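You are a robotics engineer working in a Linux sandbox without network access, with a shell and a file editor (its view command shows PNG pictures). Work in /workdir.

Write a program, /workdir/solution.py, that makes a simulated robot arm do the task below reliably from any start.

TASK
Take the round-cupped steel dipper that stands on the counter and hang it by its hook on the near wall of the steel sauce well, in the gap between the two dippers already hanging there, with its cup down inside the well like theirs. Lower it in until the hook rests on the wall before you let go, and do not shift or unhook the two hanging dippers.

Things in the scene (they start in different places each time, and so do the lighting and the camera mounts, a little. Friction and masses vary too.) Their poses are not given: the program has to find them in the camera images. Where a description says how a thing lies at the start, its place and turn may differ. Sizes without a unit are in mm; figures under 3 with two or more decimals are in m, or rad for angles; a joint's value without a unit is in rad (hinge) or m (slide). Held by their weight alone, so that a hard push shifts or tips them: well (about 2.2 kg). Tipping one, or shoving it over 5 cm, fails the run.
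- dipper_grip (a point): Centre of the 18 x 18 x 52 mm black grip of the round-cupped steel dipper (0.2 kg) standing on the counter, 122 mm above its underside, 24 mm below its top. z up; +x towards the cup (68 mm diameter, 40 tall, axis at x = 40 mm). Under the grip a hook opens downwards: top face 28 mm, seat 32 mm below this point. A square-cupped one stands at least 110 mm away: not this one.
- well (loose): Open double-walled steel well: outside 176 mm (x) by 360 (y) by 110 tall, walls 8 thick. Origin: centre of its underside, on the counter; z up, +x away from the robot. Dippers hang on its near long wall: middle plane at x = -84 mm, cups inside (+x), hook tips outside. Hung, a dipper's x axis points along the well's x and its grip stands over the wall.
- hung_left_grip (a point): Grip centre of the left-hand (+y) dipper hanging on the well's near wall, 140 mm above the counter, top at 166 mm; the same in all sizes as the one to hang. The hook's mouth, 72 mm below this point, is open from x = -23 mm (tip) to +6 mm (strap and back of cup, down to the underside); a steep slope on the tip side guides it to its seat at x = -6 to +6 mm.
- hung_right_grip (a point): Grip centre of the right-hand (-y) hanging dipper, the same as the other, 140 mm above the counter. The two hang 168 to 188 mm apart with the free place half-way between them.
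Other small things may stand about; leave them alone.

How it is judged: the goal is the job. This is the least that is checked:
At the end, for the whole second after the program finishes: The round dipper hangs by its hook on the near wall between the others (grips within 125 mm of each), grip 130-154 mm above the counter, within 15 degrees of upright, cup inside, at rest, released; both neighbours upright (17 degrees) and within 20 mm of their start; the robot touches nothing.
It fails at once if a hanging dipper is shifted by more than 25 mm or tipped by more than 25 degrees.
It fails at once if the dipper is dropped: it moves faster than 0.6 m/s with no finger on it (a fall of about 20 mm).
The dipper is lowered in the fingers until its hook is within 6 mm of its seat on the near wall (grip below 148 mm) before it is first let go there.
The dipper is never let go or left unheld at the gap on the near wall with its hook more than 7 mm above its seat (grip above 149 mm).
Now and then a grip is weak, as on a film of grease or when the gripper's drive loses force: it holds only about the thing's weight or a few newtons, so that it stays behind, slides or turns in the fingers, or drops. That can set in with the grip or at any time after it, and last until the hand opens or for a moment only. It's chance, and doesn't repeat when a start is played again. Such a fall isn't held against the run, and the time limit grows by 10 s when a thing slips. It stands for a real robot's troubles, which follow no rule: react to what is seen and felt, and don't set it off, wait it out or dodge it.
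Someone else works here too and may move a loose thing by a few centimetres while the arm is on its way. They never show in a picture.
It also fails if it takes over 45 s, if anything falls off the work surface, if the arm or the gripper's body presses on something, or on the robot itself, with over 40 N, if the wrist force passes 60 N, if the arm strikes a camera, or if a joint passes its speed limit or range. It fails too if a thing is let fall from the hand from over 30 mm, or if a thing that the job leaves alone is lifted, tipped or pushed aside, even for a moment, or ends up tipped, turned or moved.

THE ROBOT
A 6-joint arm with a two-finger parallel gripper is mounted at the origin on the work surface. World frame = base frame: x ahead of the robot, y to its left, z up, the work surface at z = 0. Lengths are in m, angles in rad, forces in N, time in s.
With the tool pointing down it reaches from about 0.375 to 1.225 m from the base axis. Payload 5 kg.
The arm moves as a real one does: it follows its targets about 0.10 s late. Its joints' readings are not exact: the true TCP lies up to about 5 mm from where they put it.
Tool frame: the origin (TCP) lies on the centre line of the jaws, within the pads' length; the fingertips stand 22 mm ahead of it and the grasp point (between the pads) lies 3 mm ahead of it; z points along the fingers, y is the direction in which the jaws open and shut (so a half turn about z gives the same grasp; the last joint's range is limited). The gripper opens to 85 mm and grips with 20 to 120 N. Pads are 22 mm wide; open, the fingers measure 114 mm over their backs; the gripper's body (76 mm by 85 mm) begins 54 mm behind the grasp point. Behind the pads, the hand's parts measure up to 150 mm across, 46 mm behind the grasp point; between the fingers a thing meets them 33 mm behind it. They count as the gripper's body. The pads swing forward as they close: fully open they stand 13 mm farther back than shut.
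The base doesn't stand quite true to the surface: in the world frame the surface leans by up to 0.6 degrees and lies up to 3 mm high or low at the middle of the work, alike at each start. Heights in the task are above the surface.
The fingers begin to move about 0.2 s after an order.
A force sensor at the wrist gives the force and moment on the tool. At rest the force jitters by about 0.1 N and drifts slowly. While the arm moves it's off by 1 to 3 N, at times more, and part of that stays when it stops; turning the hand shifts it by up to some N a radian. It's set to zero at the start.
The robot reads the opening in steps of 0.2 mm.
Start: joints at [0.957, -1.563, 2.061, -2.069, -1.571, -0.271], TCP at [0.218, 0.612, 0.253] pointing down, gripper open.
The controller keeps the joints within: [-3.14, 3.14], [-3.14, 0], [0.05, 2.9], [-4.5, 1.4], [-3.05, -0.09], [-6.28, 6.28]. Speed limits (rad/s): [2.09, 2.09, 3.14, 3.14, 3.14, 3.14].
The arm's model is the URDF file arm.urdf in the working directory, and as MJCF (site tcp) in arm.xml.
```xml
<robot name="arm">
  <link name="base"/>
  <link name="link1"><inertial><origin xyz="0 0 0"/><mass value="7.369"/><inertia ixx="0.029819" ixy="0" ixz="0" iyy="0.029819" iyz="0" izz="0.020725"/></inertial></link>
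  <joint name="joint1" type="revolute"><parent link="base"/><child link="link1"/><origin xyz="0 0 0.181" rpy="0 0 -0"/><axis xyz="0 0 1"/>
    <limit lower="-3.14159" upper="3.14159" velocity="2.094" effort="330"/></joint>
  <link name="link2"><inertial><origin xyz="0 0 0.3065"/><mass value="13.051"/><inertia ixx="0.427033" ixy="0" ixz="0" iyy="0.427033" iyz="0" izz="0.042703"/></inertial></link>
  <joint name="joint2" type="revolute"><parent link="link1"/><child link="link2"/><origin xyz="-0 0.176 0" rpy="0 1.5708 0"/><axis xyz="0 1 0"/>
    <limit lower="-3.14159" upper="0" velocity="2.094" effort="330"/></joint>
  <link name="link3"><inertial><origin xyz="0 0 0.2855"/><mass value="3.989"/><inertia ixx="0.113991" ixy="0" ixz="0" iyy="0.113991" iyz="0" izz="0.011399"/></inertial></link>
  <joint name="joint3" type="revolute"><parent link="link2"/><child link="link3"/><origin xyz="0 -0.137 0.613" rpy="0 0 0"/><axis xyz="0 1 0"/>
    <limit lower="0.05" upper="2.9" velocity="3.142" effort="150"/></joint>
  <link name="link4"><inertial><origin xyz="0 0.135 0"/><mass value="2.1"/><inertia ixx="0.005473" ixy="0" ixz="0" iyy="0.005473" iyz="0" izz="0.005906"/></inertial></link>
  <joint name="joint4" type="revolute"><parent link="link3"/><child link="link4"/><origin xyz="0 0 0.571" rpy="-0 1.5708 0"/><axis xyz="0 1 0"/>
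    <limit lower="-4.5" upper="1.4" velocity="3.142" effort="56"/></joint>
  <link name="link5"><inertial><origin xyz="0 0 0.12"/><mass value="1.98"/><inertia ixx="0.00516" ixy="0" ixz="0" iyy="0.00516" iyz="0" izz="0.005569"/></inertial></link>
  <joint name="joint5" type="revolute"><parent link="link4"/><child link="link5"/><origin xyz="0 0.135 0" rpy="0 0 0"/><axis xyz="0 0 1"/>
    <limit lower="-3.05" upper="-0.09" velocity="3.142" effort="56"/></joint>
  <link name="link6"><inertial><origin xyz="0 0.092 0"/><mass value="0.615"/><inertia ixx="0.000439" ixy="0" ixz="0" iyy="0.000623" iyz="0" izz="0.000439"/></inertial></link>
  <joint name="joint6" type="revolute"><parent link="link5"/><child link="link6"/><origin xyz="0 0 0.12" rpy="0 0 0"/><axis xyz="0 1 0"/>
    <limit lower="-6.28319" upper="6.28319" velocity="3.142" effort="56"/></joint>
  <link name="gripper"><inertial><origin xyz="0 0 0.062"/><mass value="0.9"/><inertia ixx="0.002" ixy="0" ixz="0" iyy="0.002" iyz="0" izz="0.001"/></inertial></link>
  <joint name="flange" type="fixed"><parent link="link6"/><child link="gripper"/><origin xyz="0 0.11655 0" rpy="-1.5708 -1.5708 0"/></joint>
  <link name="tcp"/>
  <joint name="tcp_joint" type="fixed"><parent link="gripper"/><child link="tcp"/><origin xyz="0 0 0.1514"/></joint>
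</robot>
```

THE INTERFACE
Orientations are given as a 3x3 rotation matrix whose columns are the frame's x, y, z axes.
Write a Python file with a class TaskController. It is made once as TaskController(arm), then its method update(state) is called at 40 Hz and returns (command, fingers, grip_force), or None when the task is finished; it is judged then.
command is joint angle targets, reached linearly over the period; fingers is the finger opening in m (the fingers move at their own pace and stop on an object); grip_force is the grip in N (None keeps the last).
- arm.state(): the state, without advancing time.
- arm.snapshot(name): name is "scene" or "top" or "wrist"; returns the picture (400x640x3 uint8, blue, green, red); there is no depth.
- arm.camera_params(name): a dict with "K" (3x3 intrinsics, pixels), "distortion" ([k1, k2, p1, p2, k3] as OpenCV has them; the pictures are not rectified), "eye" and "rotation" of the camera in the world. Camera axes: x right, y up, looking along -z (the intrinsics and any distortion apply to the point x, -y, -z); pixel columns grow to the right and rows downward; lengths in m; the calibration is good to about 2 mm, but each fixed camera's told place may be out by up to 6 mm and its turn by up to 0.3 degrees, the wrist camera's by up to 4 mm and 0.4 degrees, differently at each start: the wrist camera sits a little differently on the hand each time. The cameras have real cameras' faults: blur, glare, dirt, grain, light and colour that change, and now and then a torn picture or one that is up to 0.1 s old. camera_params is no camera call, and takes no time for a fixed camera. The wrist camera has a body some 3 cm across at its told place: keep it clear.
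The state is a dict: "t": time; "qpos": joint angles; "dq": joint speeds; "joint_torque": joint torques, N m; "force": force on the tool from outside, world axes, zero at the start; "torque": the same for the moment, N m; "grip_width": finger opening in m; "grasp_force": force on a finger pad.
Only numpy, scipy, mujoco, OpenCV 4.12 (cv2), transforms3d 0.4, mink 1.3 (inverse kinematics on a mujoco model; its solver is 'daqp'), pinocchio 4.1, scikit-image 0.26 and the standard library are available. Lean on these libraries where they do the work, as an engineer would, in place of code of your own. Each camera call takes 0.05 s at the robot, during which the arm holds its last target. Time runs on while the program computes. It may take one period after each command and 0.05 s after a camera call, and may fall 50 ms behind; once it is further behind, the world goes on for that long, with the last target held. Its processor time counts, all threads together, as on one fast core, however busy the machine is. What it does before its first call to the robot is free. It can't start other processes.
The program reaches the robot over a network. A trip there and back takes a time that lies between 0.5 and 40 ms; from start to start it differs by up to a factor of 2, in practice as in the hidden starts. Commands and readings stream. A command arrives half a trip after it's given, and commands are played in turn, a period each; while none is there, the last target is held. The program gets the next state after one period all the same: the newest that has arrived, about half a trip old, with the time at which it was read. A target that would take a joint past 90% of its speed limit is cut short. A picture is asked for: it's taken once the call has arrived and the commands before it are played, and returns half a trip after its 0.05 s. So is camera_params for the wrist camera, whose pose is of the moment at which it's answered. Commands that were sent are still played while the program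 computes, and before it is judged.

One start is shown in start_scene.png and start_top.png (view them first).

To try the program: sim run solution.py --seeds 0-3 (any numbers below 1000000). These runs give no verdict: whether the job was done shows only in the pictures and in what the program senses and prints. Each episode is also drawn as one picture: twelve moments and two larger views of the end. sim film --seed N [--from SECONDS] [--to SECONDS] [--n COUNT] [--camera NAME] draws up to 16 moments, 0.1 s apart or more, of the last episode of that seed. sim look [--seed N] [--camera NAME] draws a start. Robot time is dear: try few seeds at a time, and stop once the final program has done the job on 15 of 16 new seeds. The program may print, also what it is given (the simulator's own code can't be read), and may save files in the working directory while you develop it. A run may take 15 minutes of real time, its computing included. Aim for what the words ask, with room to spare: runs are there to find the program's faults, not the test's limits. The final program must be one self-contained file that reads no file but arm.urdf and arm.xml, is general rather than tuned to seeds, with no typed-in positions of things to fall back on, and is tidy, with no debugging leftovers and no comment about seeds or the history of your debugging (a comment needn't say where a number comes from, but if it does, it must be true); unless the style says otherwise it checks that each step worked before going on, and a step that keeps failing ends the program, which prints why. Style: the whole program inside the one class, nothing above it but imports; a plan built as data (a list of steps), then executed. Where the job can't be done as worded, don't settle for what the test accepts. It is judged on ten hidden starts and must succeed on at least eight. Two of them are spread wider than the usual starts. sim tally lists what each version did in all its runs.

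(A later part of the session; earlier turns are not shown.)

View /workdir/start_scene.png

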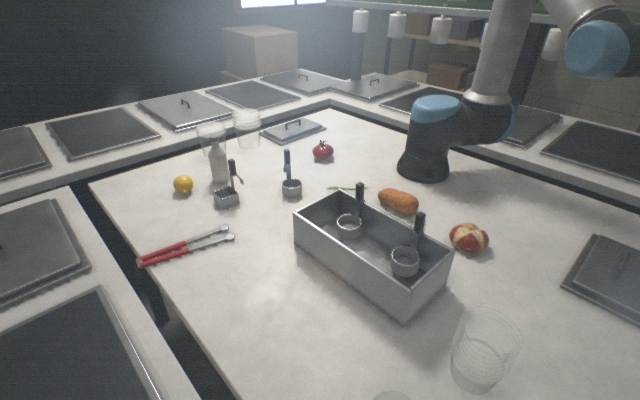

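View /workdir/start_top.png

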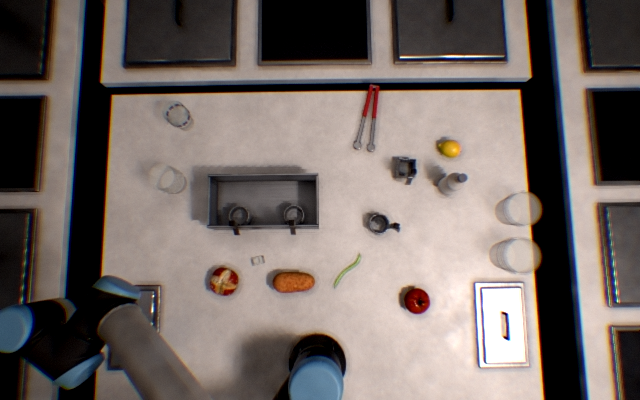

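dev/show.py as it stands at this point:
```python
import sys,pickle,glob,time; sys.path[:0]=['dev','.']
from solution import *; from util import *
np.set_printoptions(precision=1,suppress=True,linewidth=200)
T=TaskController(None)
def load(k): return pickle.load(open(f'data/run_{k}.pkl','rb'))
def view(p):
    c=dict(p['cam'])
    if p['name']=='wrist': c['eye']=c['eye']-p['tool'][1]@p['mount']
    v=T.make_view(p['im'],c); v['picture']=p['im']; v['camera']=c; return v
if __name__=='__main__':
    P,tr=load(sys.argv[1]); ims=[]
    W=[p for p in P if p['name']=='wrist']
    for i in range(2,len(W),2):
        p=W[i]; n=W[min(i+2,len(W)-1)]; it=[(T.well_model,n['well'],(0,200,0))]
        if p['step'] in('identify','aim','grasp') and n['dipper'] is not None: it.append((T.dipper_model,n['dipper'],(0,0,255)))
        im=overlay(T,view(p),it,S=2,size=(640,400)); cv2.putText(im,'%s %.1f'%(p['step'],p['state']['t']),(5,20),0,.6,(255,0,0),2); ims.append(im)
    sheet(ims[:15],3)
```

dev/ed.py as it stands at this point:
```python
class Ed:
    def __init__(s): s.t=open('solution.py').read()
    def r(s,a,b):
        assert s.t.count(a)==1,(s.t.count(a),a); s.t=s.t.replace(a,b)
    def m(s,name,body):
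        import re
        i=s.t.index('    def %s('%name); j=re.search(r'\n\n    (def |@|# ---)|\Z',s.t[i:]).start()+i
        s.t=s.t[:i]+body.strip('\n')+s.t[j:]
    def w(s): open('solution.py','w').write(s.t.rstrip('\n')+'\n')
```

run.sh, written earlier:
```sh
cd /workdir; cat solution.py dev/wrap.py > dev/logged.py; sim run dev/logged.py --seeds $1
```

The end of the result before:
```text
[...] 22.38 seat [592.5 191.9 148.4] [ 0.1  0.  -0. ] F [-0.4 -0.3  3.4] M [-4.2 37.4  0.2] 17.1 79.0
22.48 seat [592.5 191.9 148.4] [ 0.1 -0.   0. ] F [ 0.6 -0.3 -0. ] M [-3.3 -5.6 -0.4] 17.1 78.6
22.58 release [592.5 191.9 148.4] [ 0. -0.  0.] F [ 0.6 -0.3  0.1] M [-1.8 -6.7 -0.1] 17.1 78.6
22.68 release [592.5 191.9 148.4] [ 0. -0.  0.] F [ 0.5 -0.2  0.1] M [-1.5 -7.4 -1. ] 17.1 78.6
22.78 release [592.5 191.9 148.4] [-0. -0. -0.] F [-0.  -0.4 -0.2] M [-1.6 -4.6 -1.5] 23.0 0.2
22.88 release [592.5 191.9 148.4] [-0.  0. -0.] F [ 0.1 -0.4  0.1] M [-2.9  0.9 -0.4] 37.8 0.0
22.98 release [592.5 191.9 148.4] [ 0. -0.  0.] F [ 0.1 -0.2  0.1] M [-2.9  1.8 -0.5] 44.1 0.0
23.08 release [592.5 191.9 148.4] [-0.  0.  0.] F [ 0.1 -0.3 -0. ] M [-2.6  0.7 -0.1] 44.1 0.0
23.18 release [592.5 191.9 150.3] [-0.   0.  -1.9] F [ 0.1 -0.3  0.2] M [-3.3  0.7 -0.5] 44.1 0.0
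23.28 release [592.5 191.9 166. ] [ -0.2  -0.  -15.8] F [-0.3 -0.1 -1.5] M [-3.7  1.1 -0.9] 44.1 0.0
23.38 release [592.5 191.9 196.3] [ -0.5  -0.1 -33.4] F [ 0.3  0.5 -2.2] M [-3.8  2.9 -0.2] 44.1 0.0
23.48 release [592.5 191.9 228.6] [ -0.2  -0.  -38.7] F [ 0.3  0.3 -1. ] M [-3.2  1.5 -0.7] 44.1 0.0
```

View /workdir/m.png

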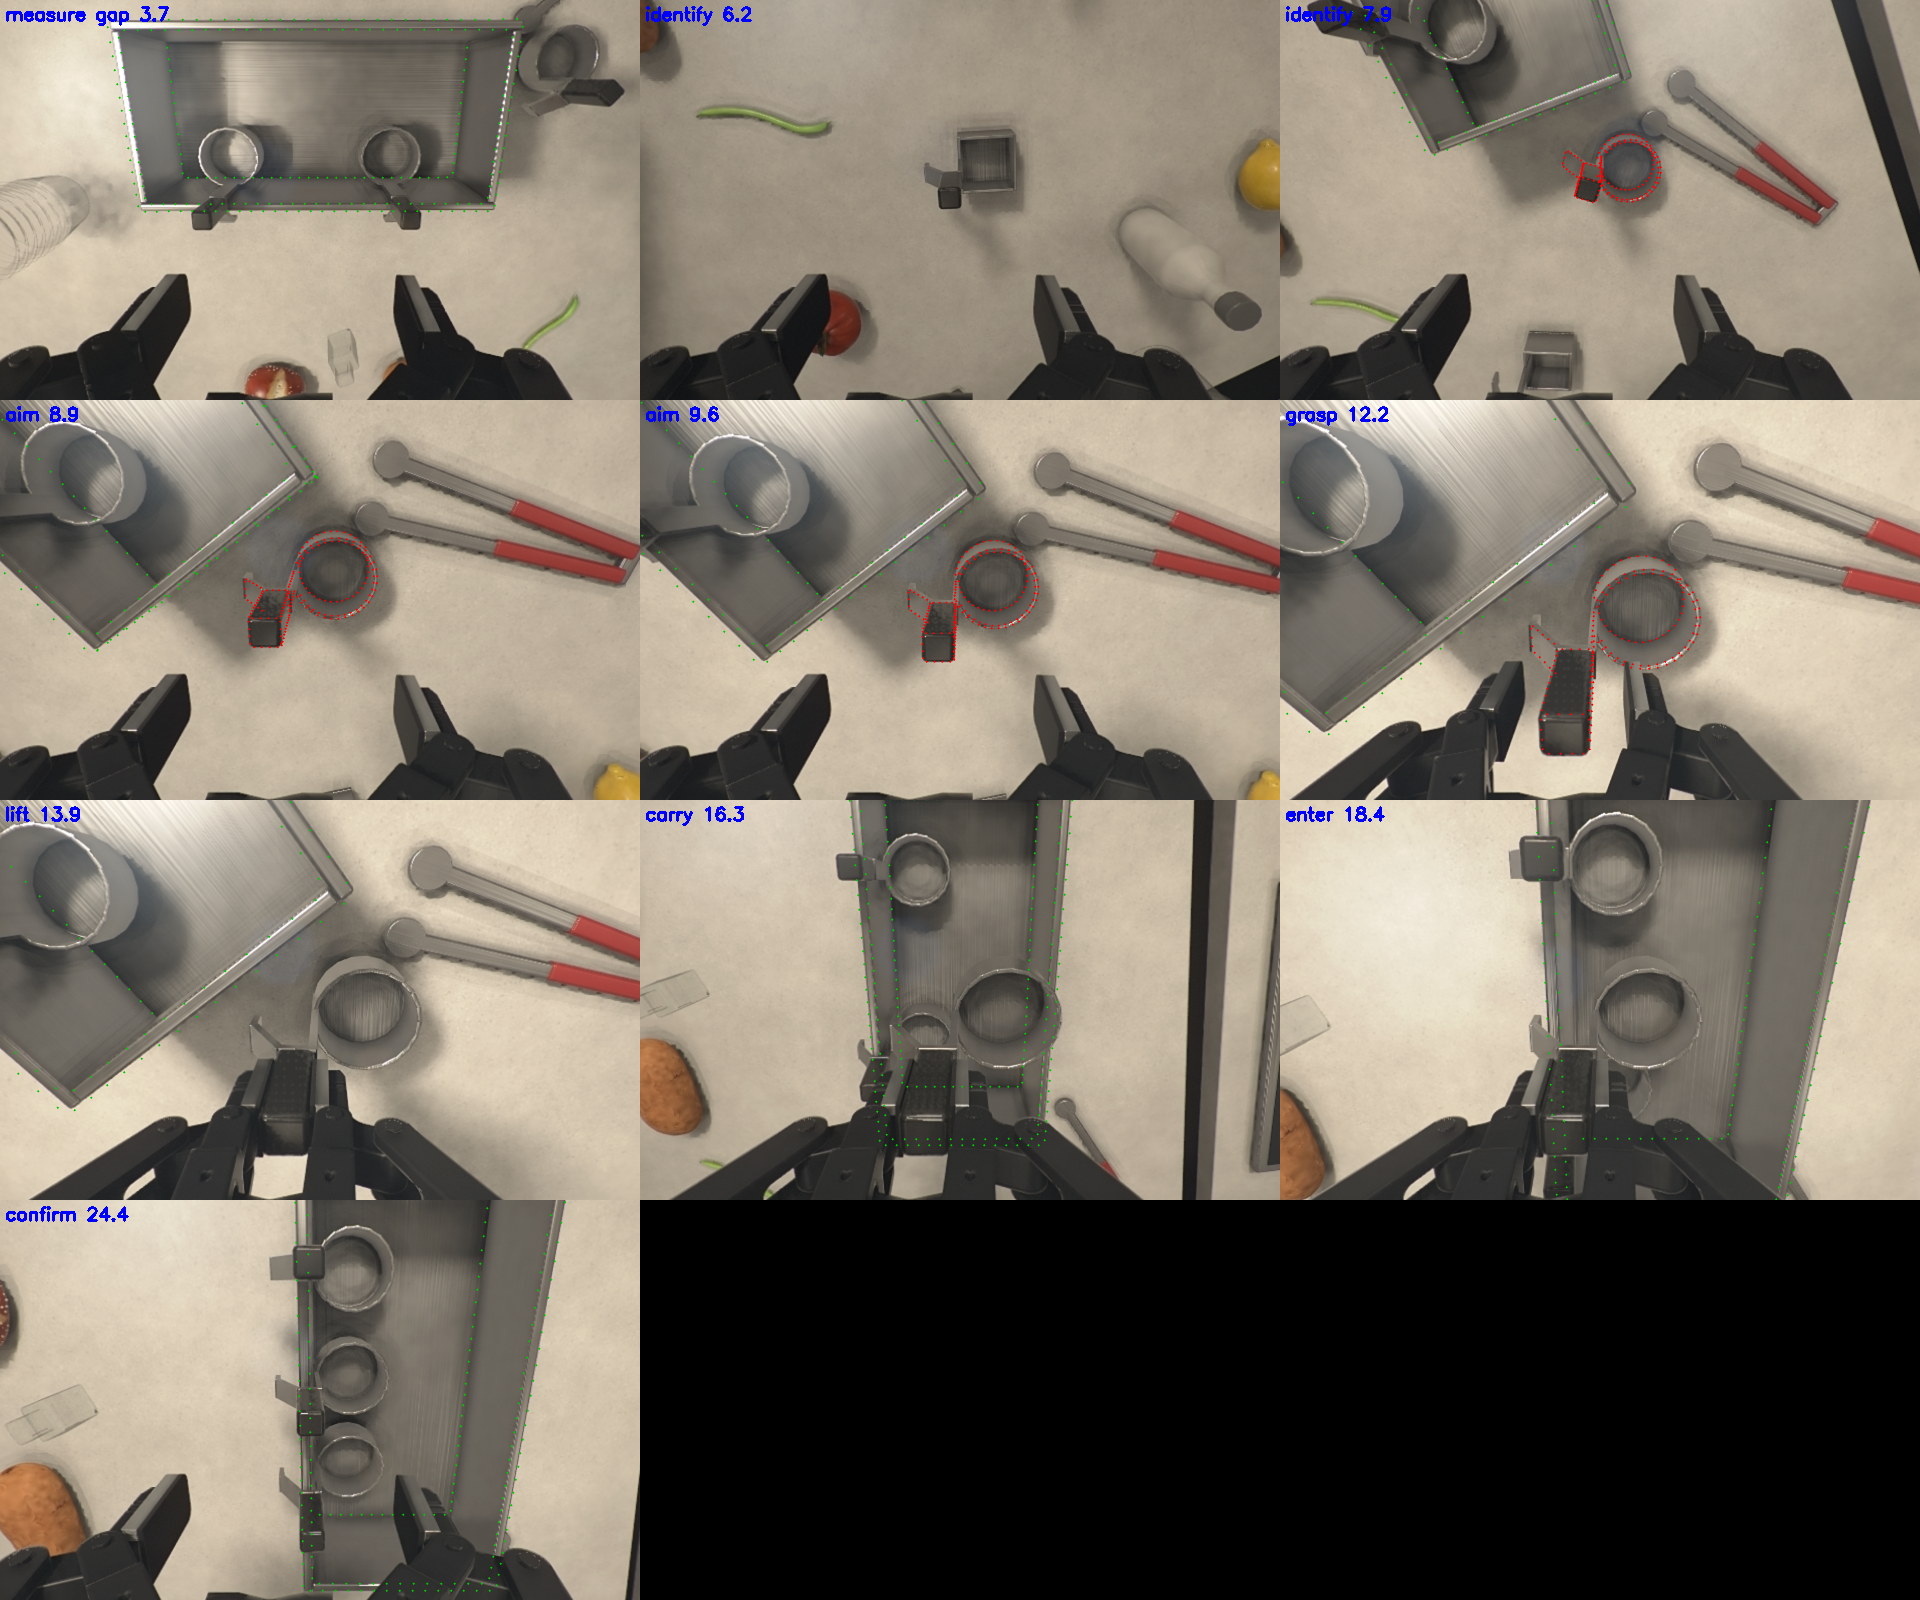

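```bash
cd /workdir; cat > dev/t7.py <<'E'
import sys; sys.path[:0]=['dev','.']
from show import *
x,y,z=np.eye(3)
H=T.dipper_model[len(T.cup_model):]
def sq(h,cx):
    c=np.array([[-1,-1,0],[1,-1,0],[1,1,0],[-1,1,0]]); E=[]
    for a,b in zip(c,np.roll(c,-1,0)):
        o=(a+b)/2
        for r,d,f in ((h,83,z),(h-2.5,83,z),(h,122,o),(h-2.5,119,-o)): E+=T.line(cx*x+r*a-d*z,cx*x+r*b-d*z,f,f,7)
    return np.concatenate([(np.array(E)*np.array([1e-3,1e-3,1,1])[:,None]).astype('f4'),H])
ims=[]
for k in ('0.3688','0.3710'):
    P,tr=load(k); W=[p for p in P if p['name']=='wrist']; v=view(W[4]); p,R=W[4]['tool']; T.well=W[4]['well']
    d=T.find_dippers([v],np.r_[p[:2],.122],(.1,.1),3,2.5)[0][0]; d[2]=.122;print(d)
    res=[(T.refine(sq(h,h+c),d,[.003,.003,0,.1,0,0],[v],samples=200),h,c) for h in (27,28,29,30,31,32) for c in (5,6,7)]
    res.sort(key=lambda r:-r[0][1]); print([(round(r[0][1],2),r[1],r[2]) for r in res[:5]])
    r=res[0]; ims.append(overlay(T,v,[(sq(r[1],r[1]+r[2]),r[0][0],(0,0,255))],S=5,crop=150))
sheet(ims,2)
E
python3 dev/t7.py
```

View /workdir/m.png

```text
[ 0.4 -0.3  0.1 -0.5  0.   0. ]
[(0.82, 30, 5), (0.79, 29, 7), (0.79, 30, 6), (0.79, 29, 6), (0.78, 29, 5)]
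[ 0.6 -0.2  0.1 -0.4  0.   0. ]
[(0.78, 30, 5), (0.76, 29, 6), (0.75, 30, 6), (0.75, 29, 5), (0.73, 28, 7)]
```

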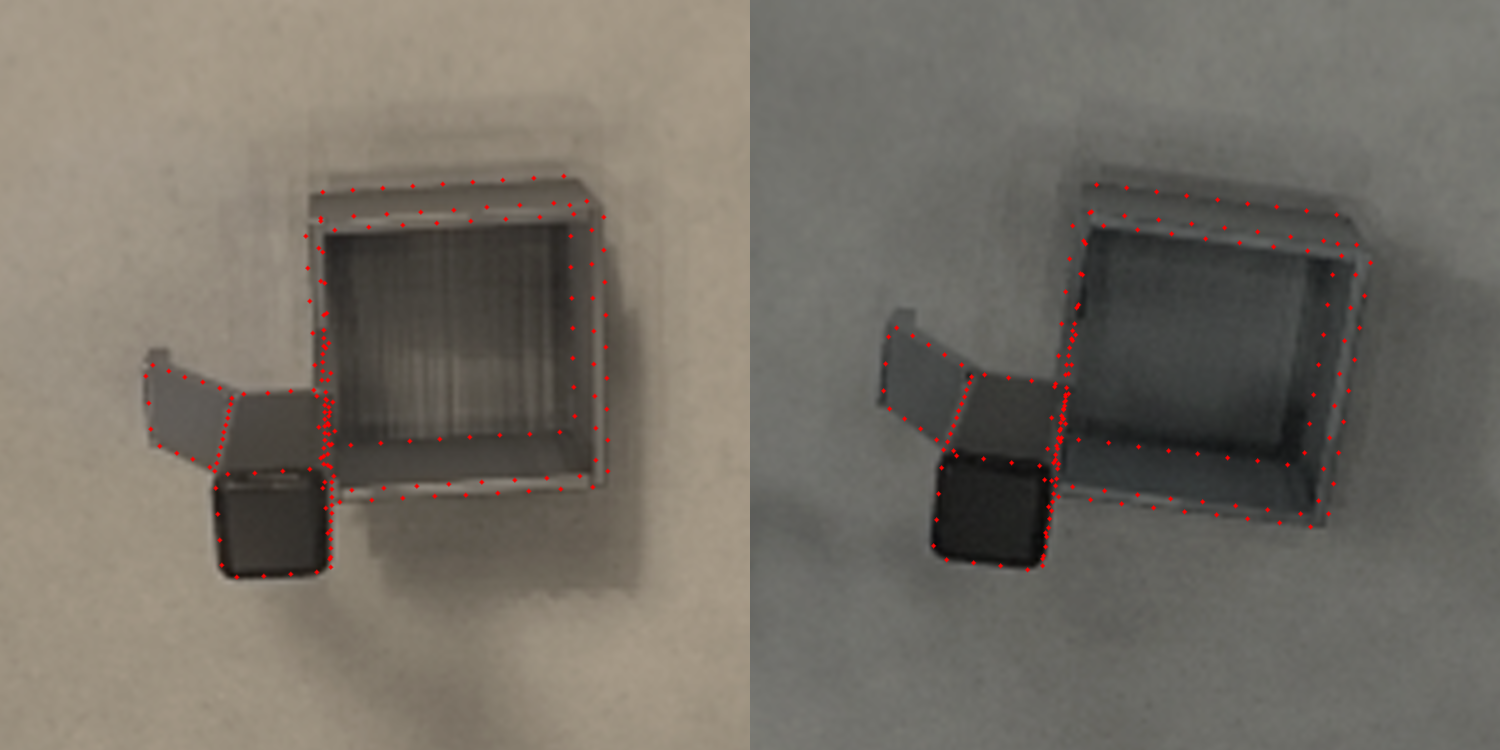

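```bash
cd /workdir; cat > dev/e2.py <<'E'
from ed import Ed
e=Ed()
e.r('''        well = self.box([-88''','''        square, corners = [], np.array([[-1, -1, 0], [1, -1, 0], [1, 1, 0], [-1, 1, 0]])
        sides = [(a, b, (a + b) / 2) for a, b in zip(corners, np.roll(corners, -1, axis=0))]
        for a, b, out in sides:
            for half, depth, face in ((29.5, 83, z), (27, 83, z), (29.5, 122, out), (27, 119, -out)):
                square += self.line(35.5 * x + half * a - depth * z, 35.5 * x + half * b - depth * z, face, face, 7)

        well = self.box([-88''')
i=e.t.index("        corners = np.array([[-80, -172, 0]"); j=e.t.index("\n        pads = []")
e.t=e.t[:i]+'''        for a, b, out in sides:
            for height, face in ((110, z), (6, -out - 0.1 * z)):
                well += self.line(a * [80, 172, 0] + height * z, b * [80, 172, 0] + height * z, face, face, 12)
'''+e.t[j:]
e.r("self.dipper_model, self.well_model, self.pad_model = (","self.dipper_model, self.square_model, self.well_model, self.pad_model = (")
e.r("rim + cup + handle, well","rim + cup + handle, square + handle, well")
e.r('"""The dipper (about its grip centre), the well','"""Both dippers (about the grip centre), the well')
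e.r('''        self.candidates = [pose for pose, _ in fits]
''','''        fits = [(pose, score + min(0, self.roundness(pose, score, views))) for pose, score in fits
                if 0.3 < np.linalg.norm(pose[:2]) < 1.0]
        print('cand', [(np.round(p[:2],2), round(s,2)) for p,s in fits[:3]])
        self.candidates = [pose for pose, _ in sorted(fits, key=lambda f: -f[1])]
''')
e.r('''        print('dip', round(score,2), round(self.score(self.cup_model, pose, views)[0],2))
        if min(score, self.score(self.cup_model, pose, views)[0]) < self.MATCH:
''','''        r = self.roundness(pose, score, views)
        print('dip', round(score,2), round(self.score(self.cup_model, pose, views)[0],2), round(r,2))
        if min(score, self.score(self.cup_model, pose, views)[0]) < self.MATCH or r < 0.05:
''')
e.r('''    def locate_held(''','''    def roundness(self, pose, score, views):
        """By how much the round dipper's fit at this pose beats the square one's."""
        return score - self.refine(self.square_model, pose, [0.003, 0.003, 0.002, 0.1, 0, 0], views)[1]

    def locate_held(''')
e.r("MATCH = 0.5 ","MATCH = 0.45")
e.w()
E
PYTHONPATH=dev python3 dev/e2.py; sh dev/run.sh 3-8 | grep -v -e drawn -e calibrate -e release -e 'confirm $' -e 'seat $' -e 'lift $'
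```

```text
seed 3: ran (23.26 s, 1.39 s of it while the program computed)
  peaks (forces smoothed over 0.04 s; joint_speed as a share of its limit): {'wrist_N': 7.6, 'joint_speed': 0.43}; upsets: ['dipper was moved 25 mm at 4.9 s']
  printed:
    cand [(array([ 0.5, -0.1]), 0.68), (array([ 0.6, -0.3]), 0.54), (array([ 0.6, -0.2]), 0.44)]
    0.2 survey [645.9 124.4  -0.6  35.9]
    well 0.82
    neigh [[ -77.6   69.7  144.9  -13.9   76.6   18.6]
     [ -79.3 -100.3  139.4   28.8   63.7    0.4]] [0.88, 0.75]
    3.9 measure gap [642.2 124.7   0.2  27.6 -15.3]
    dip 0.81 0.93 0.38
    5.6 identify [  501.4  -127.7   119.4 -1186.2]
    dip 0.77 0.86 0.32
    6.6 aim [  501.4  -128.6   118.5 -1170.5]
    10.2 grasp [17.1 78.5]
    held [-0.7  2.2 -2.9  0.   0.  -9.5] 0.8224685192108154
    held [-0.3  1.1 -4.   0.   0.  -4.2] 0.84047532081604
    well 0.64
    13.5 carry [641.9 123.5   2.4  23.8]
    held [-0.4  1.  -4.2  0.   0.  -4.7] 0.8196215629577637
    well 0.49
    15.6 enter [643.3 124.3  -2.   31.2]
    seat 0.0025067783476290517 [ 0.4 -0.1  3.7]
    hangs [-80.6 -15.5 143.   31.6  58.  -14.4] -0.015307682156436887 0.7629927396774292
    21.8 s: the dipper hangs in the gap.
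    log 0.3976
seed 4: ran (23.76 s, 1.56 s of it while the program computed)
  peaks (forces smoothed over 0.04 s; joint_speed as a share of its limit): {'wrist_N': 6.83, 'joint_speed': 0.4}
  printed:
    cand [(array([ 0.5, -0.1]), 0.75), (array([ 0.7, -0.2]), 0.53), (array([ 0.5, -0.2]), 0.54)]
    0.2 survey [ 649.8  176.2    6.7 -166.8]
    well 0.89
    neigh [[ -78.4   75.7  142.6  -15.8   72.9   17.9]
     [ -77.9 -102.3  140.8    1.4   78.8   -2.4]] [0.85, 0.82]
    3.8 measure gap [ 651.5  175.5    1.3 -168.5  -13.3]
    dip 0.82 0.8 0.29
    5.7 identify [  526.4  -140.6   119.3 -1378.7]
    dip 0.77 0.73 0.22
    6.8 aim [  527.   -140.7   119.8 -1402. ]
    10.3 grasp [17.1 77.9]
    held [ -0.9   2.2  -2.3   0.    0.  -10.5] 0.7908713817596436
    held [-1.2  0.5 -4.5  0.   0.   1.2] 0.7698392868041992
    well 0.65
    13.9 carry [ 651.   173.9    2.7 -173.6]
    held [-1.   0.9 -4.9  0.   0.  -3.9] 0.8351198434829712
    well 0.62
    16.0 enter [ 651.4  174.4    0.2 -172.2]
    seat 0.001507609103387847 [0.6 0.3 2.5]
    hangs [-78.5 -13.7 143.7  23.7  65.3 -11.7] -0.013287611828158963 0.9049186706542969
    22.3 s: the dipper hangs in the gap.
    log 0.3876
seed 5: ran (31.84 s, 1.65 s of it while the program computed)
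  peaks (forces smoothed over 0.04 s; joint_speed as a share of its limit): {'wrist_N': 7.54, 'joint_speed': 0.55}
  printed:
    cand [(array([ 0.6, -0.4]), 0.71), (array([ 0.6, -0.3]), 0.58), (array([ 0.5, -0.3]), 0.44)]
    0.2 survey [611.5 226.8   3.1 -83.9]
    well 0.72
    neigh [[ -78.8   85.2  141.   -63.7   72.    29.6]
     [ -79.6 -103.4  139.4   66.4   66.2  -19.2]] [0.72, 0.77]
    3.6 measure gap [609.  226.    3.3 -91.6  -9.1]
    dip 0.83 0.82 0.39
    6.6 identify [ 598.4 -355.5  122.6 1474.3]
    dip 0.74 0.61 0.25
    7.6 aim [ 596.2 -355.3  116.9 1462.2]
    11.2 grasp [17.9 10.6]
    held [ -0.1  -4.  -17.6   0.    0.   16.6] 0.7107465267181396
    12.8 s: lift failed: the dipper slid in the fingers
    dip 0.7 0.61 0.22
    13.8 aim [ 598.2 -356.6  121.  1464.8]
    17.2 grasp [17.1 78.1]
    held [ 0.5 -1.8 -4.9  0.   0.  15.9] 0.7518327236175537
    held [ 1.2  0.9 -8.1  0.   0.  -0.8] 0.6944884657859802
    well 0.69
    22.0 carry [608.4 227.7  -0.2 -85.7]
    held [-0.1  0.3 -6.7  0.   0.   4.1] 0.6845076680183411
    well 0.58
    24.2 enter [609.2 225.9  -0.1 -95.3]
    seat 0.0025561403298990093 [ 0.2 -0.   3.1]
    hangs [-79.4  -9.7 141.1 -12.4  53.9  12. ] -0.009099628653096513 0.6951979994773865
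    30.4 s: the dipper hangs in the gap.
    log 0.3747
seed 6: ran (24.79 s, 1.68 s of it while the program computed)
  peaks (forces smoothed over 0.04 s; joint_speed as a share of its limit): {'wrist_N': 9.46, 'joint_speed': 0.47}
  printed:
    cand [(array([ 0.6, -0.3]), 0.68), (array([ 0.4, -0.2]), 0.52), (array([ 0.5, -0.4]), 0.52)]
    0.3 survey [520.3  78.2   1.9 -46.9]
    well 0.76
    neigh [[-79.4  83.3 140.1 -24.5  71.   18.5]
     [-78.2 -87.  143.   -8.4  74.    5.1]] [0.7, 0.76]
    4.0 measure gap [518.8  80.5  -1.1 -54.3  -1.9]
    dip 0.74 0.71 0.26
    6.4 identify [  566.9  -341.9   115.2 -2011.4]
    dip 0.73 0.68 0.24
    7.4 aim [  567.9  -342.8   118.8 -2043.1]
    10.9 grasp [17.1 78.4]
    held [ -0.6   1.6  -3.8   0.    0.  -13.5] 0.7529604434967041
    held [-1.2  0.6 -5.2  0.   0.  -5.2] 0.6116989850997925
    well 0.59
    14.9 carry [518.7  78.4  -0.1 -54.7]
    held [-1.2  0.5 -5.6  0.   0.  -5.1] 0.5875279903411865
    well 0.53
    17.1 enter [519.   79.1  -2.2 -57.5]
    seat 0.001872717313440131 [ 0.4 -0.4  3.8]
    hangs [-79.   -3.2 142.2  21.6  64.1  -3. ] -0.001865434681076597 0.7888555526733398
    23.3 s: the dipper hangs in the gap.
    log 0.3666
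seed 7: ran (26.15 s, 1.53 s of it while the program computed)
  peaks (forces smoothed over 0.04 s; joint_speed as a share of its limit): {'wrist_N': 7.49, 'joint_speed': 0.73}
  printed:
    cand [(array([ 0.4, -0.3]), 0.78), (array([ 0.6, -0.2]), 0.61), (array([ 0.3, -0.3]), 0.61)]
    0.2 survey [ 611.2  252.6    5.2 -104.9]
    well 0.93
    neigh [[-79.2 104.2 143.1 -43.7  65.6  23.6]
     [-80.4 -73.7 138.3  60.6  61.7 -11.8]] [0.82, 0.73]
    3.4 measure gap [ 608.6  247.7    0.8 -112.    15.2]
    dip 0.85 0.87 0.39
    6.5 identify [ 394.5 -330.4  120.  2260.8]
    dip 0.83 0.86 0.38
    7.6 aim [ 395.6 -329.8  120.8 2260.8]
    11.1 grasp [17.1 78.1]
    held [ 0.1 -0.8 -6.6  0.   0.   7.9] 0.8038897514343262
    held [ 0.7 -0.9 -6.4  0.   0.  10.6] 0.6990125775337219
    well 0.64
    16.1 carry [ 609.7  249.     2.2 -109.6]
    held [ 0.9 -0.1 -8.1  0.   0.   9.5] 0.8381059169769287
    well 0.48
    18.2 enter [ 609.5  250.1    2.1 -103.8]
    seat 8.197320195879598e-05 [0.4 0.2 2.7]
    hangs [-79.   15.3 141.  -22.3  49.8  13. ] 0.015237119922205056 0.7350751161575317
    24.7 s: the dipper hangs in the gap.
    log 0.3558
seed 8: ran (25.87 s, 1.7 s of it while the program computed)
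  peaks (forces smoothed over 0.04 s; joint_speed as a share of its limit): {'wrist_N': 7.86, 'joint_speed': 0.5}; upsets: ['dipper was moved 16 mm at 6.6 s']
  printed:
    cand [(array([ 0.5, -0.2]), 0.62), (array([ 0.6, -0.3]), 0.36), (array([ 0.5, -0.2]), 0.46)]
    0.2 survey [646.1 126.9  -2.3 113.4]
    well 0.81
    neigh [[ -80.2   77.4  139.1  -65.6   56.5   20.8]
     [ -78.4 -101.   141.2   22.9   74.2  -13.5]] [0.84, 0.86]
    4.0 measure gap [641.7 128.8   0.9 107.8 -11.8]
    dip 0.83 0.85 0.32
    5.9 identify [  532.4  -189.1   122.1 -2717.7]
    dip 0.79 0.83 0.31
    dip 0.85 0.88 0.35
    7.6 aim [  541.8  -176.2   122.9 -2719.6]
    11.1 grasp [17.1 79.5]
    held [  0.1   0.8  -6.5   0.    0.  -14.2] 0.7595140337944031
    held [ -0.5   0.9  -7.    0.    0.  -18.1] 0.8853487968444824
    well 0.68
    16.0 carry [643.3 129.2   2.8 106.2]
    held [ -0.6   0.6  -6.4   0.    0.  -11.9] 0.8492851257324219
    well 0.61
    18.2 enter [642.5 128.9   0.5 103.5]
    seat 0.0020707461292636953 [0.5 0.1 2.6]
    hangs [-78.7 -12.4 142.8  23.8  58.2 -10.2] -0.011805036366542676 0.9393989443778992
    24.4 s: the dipper hangs in the gap.
    log 0.3708
6 run
```

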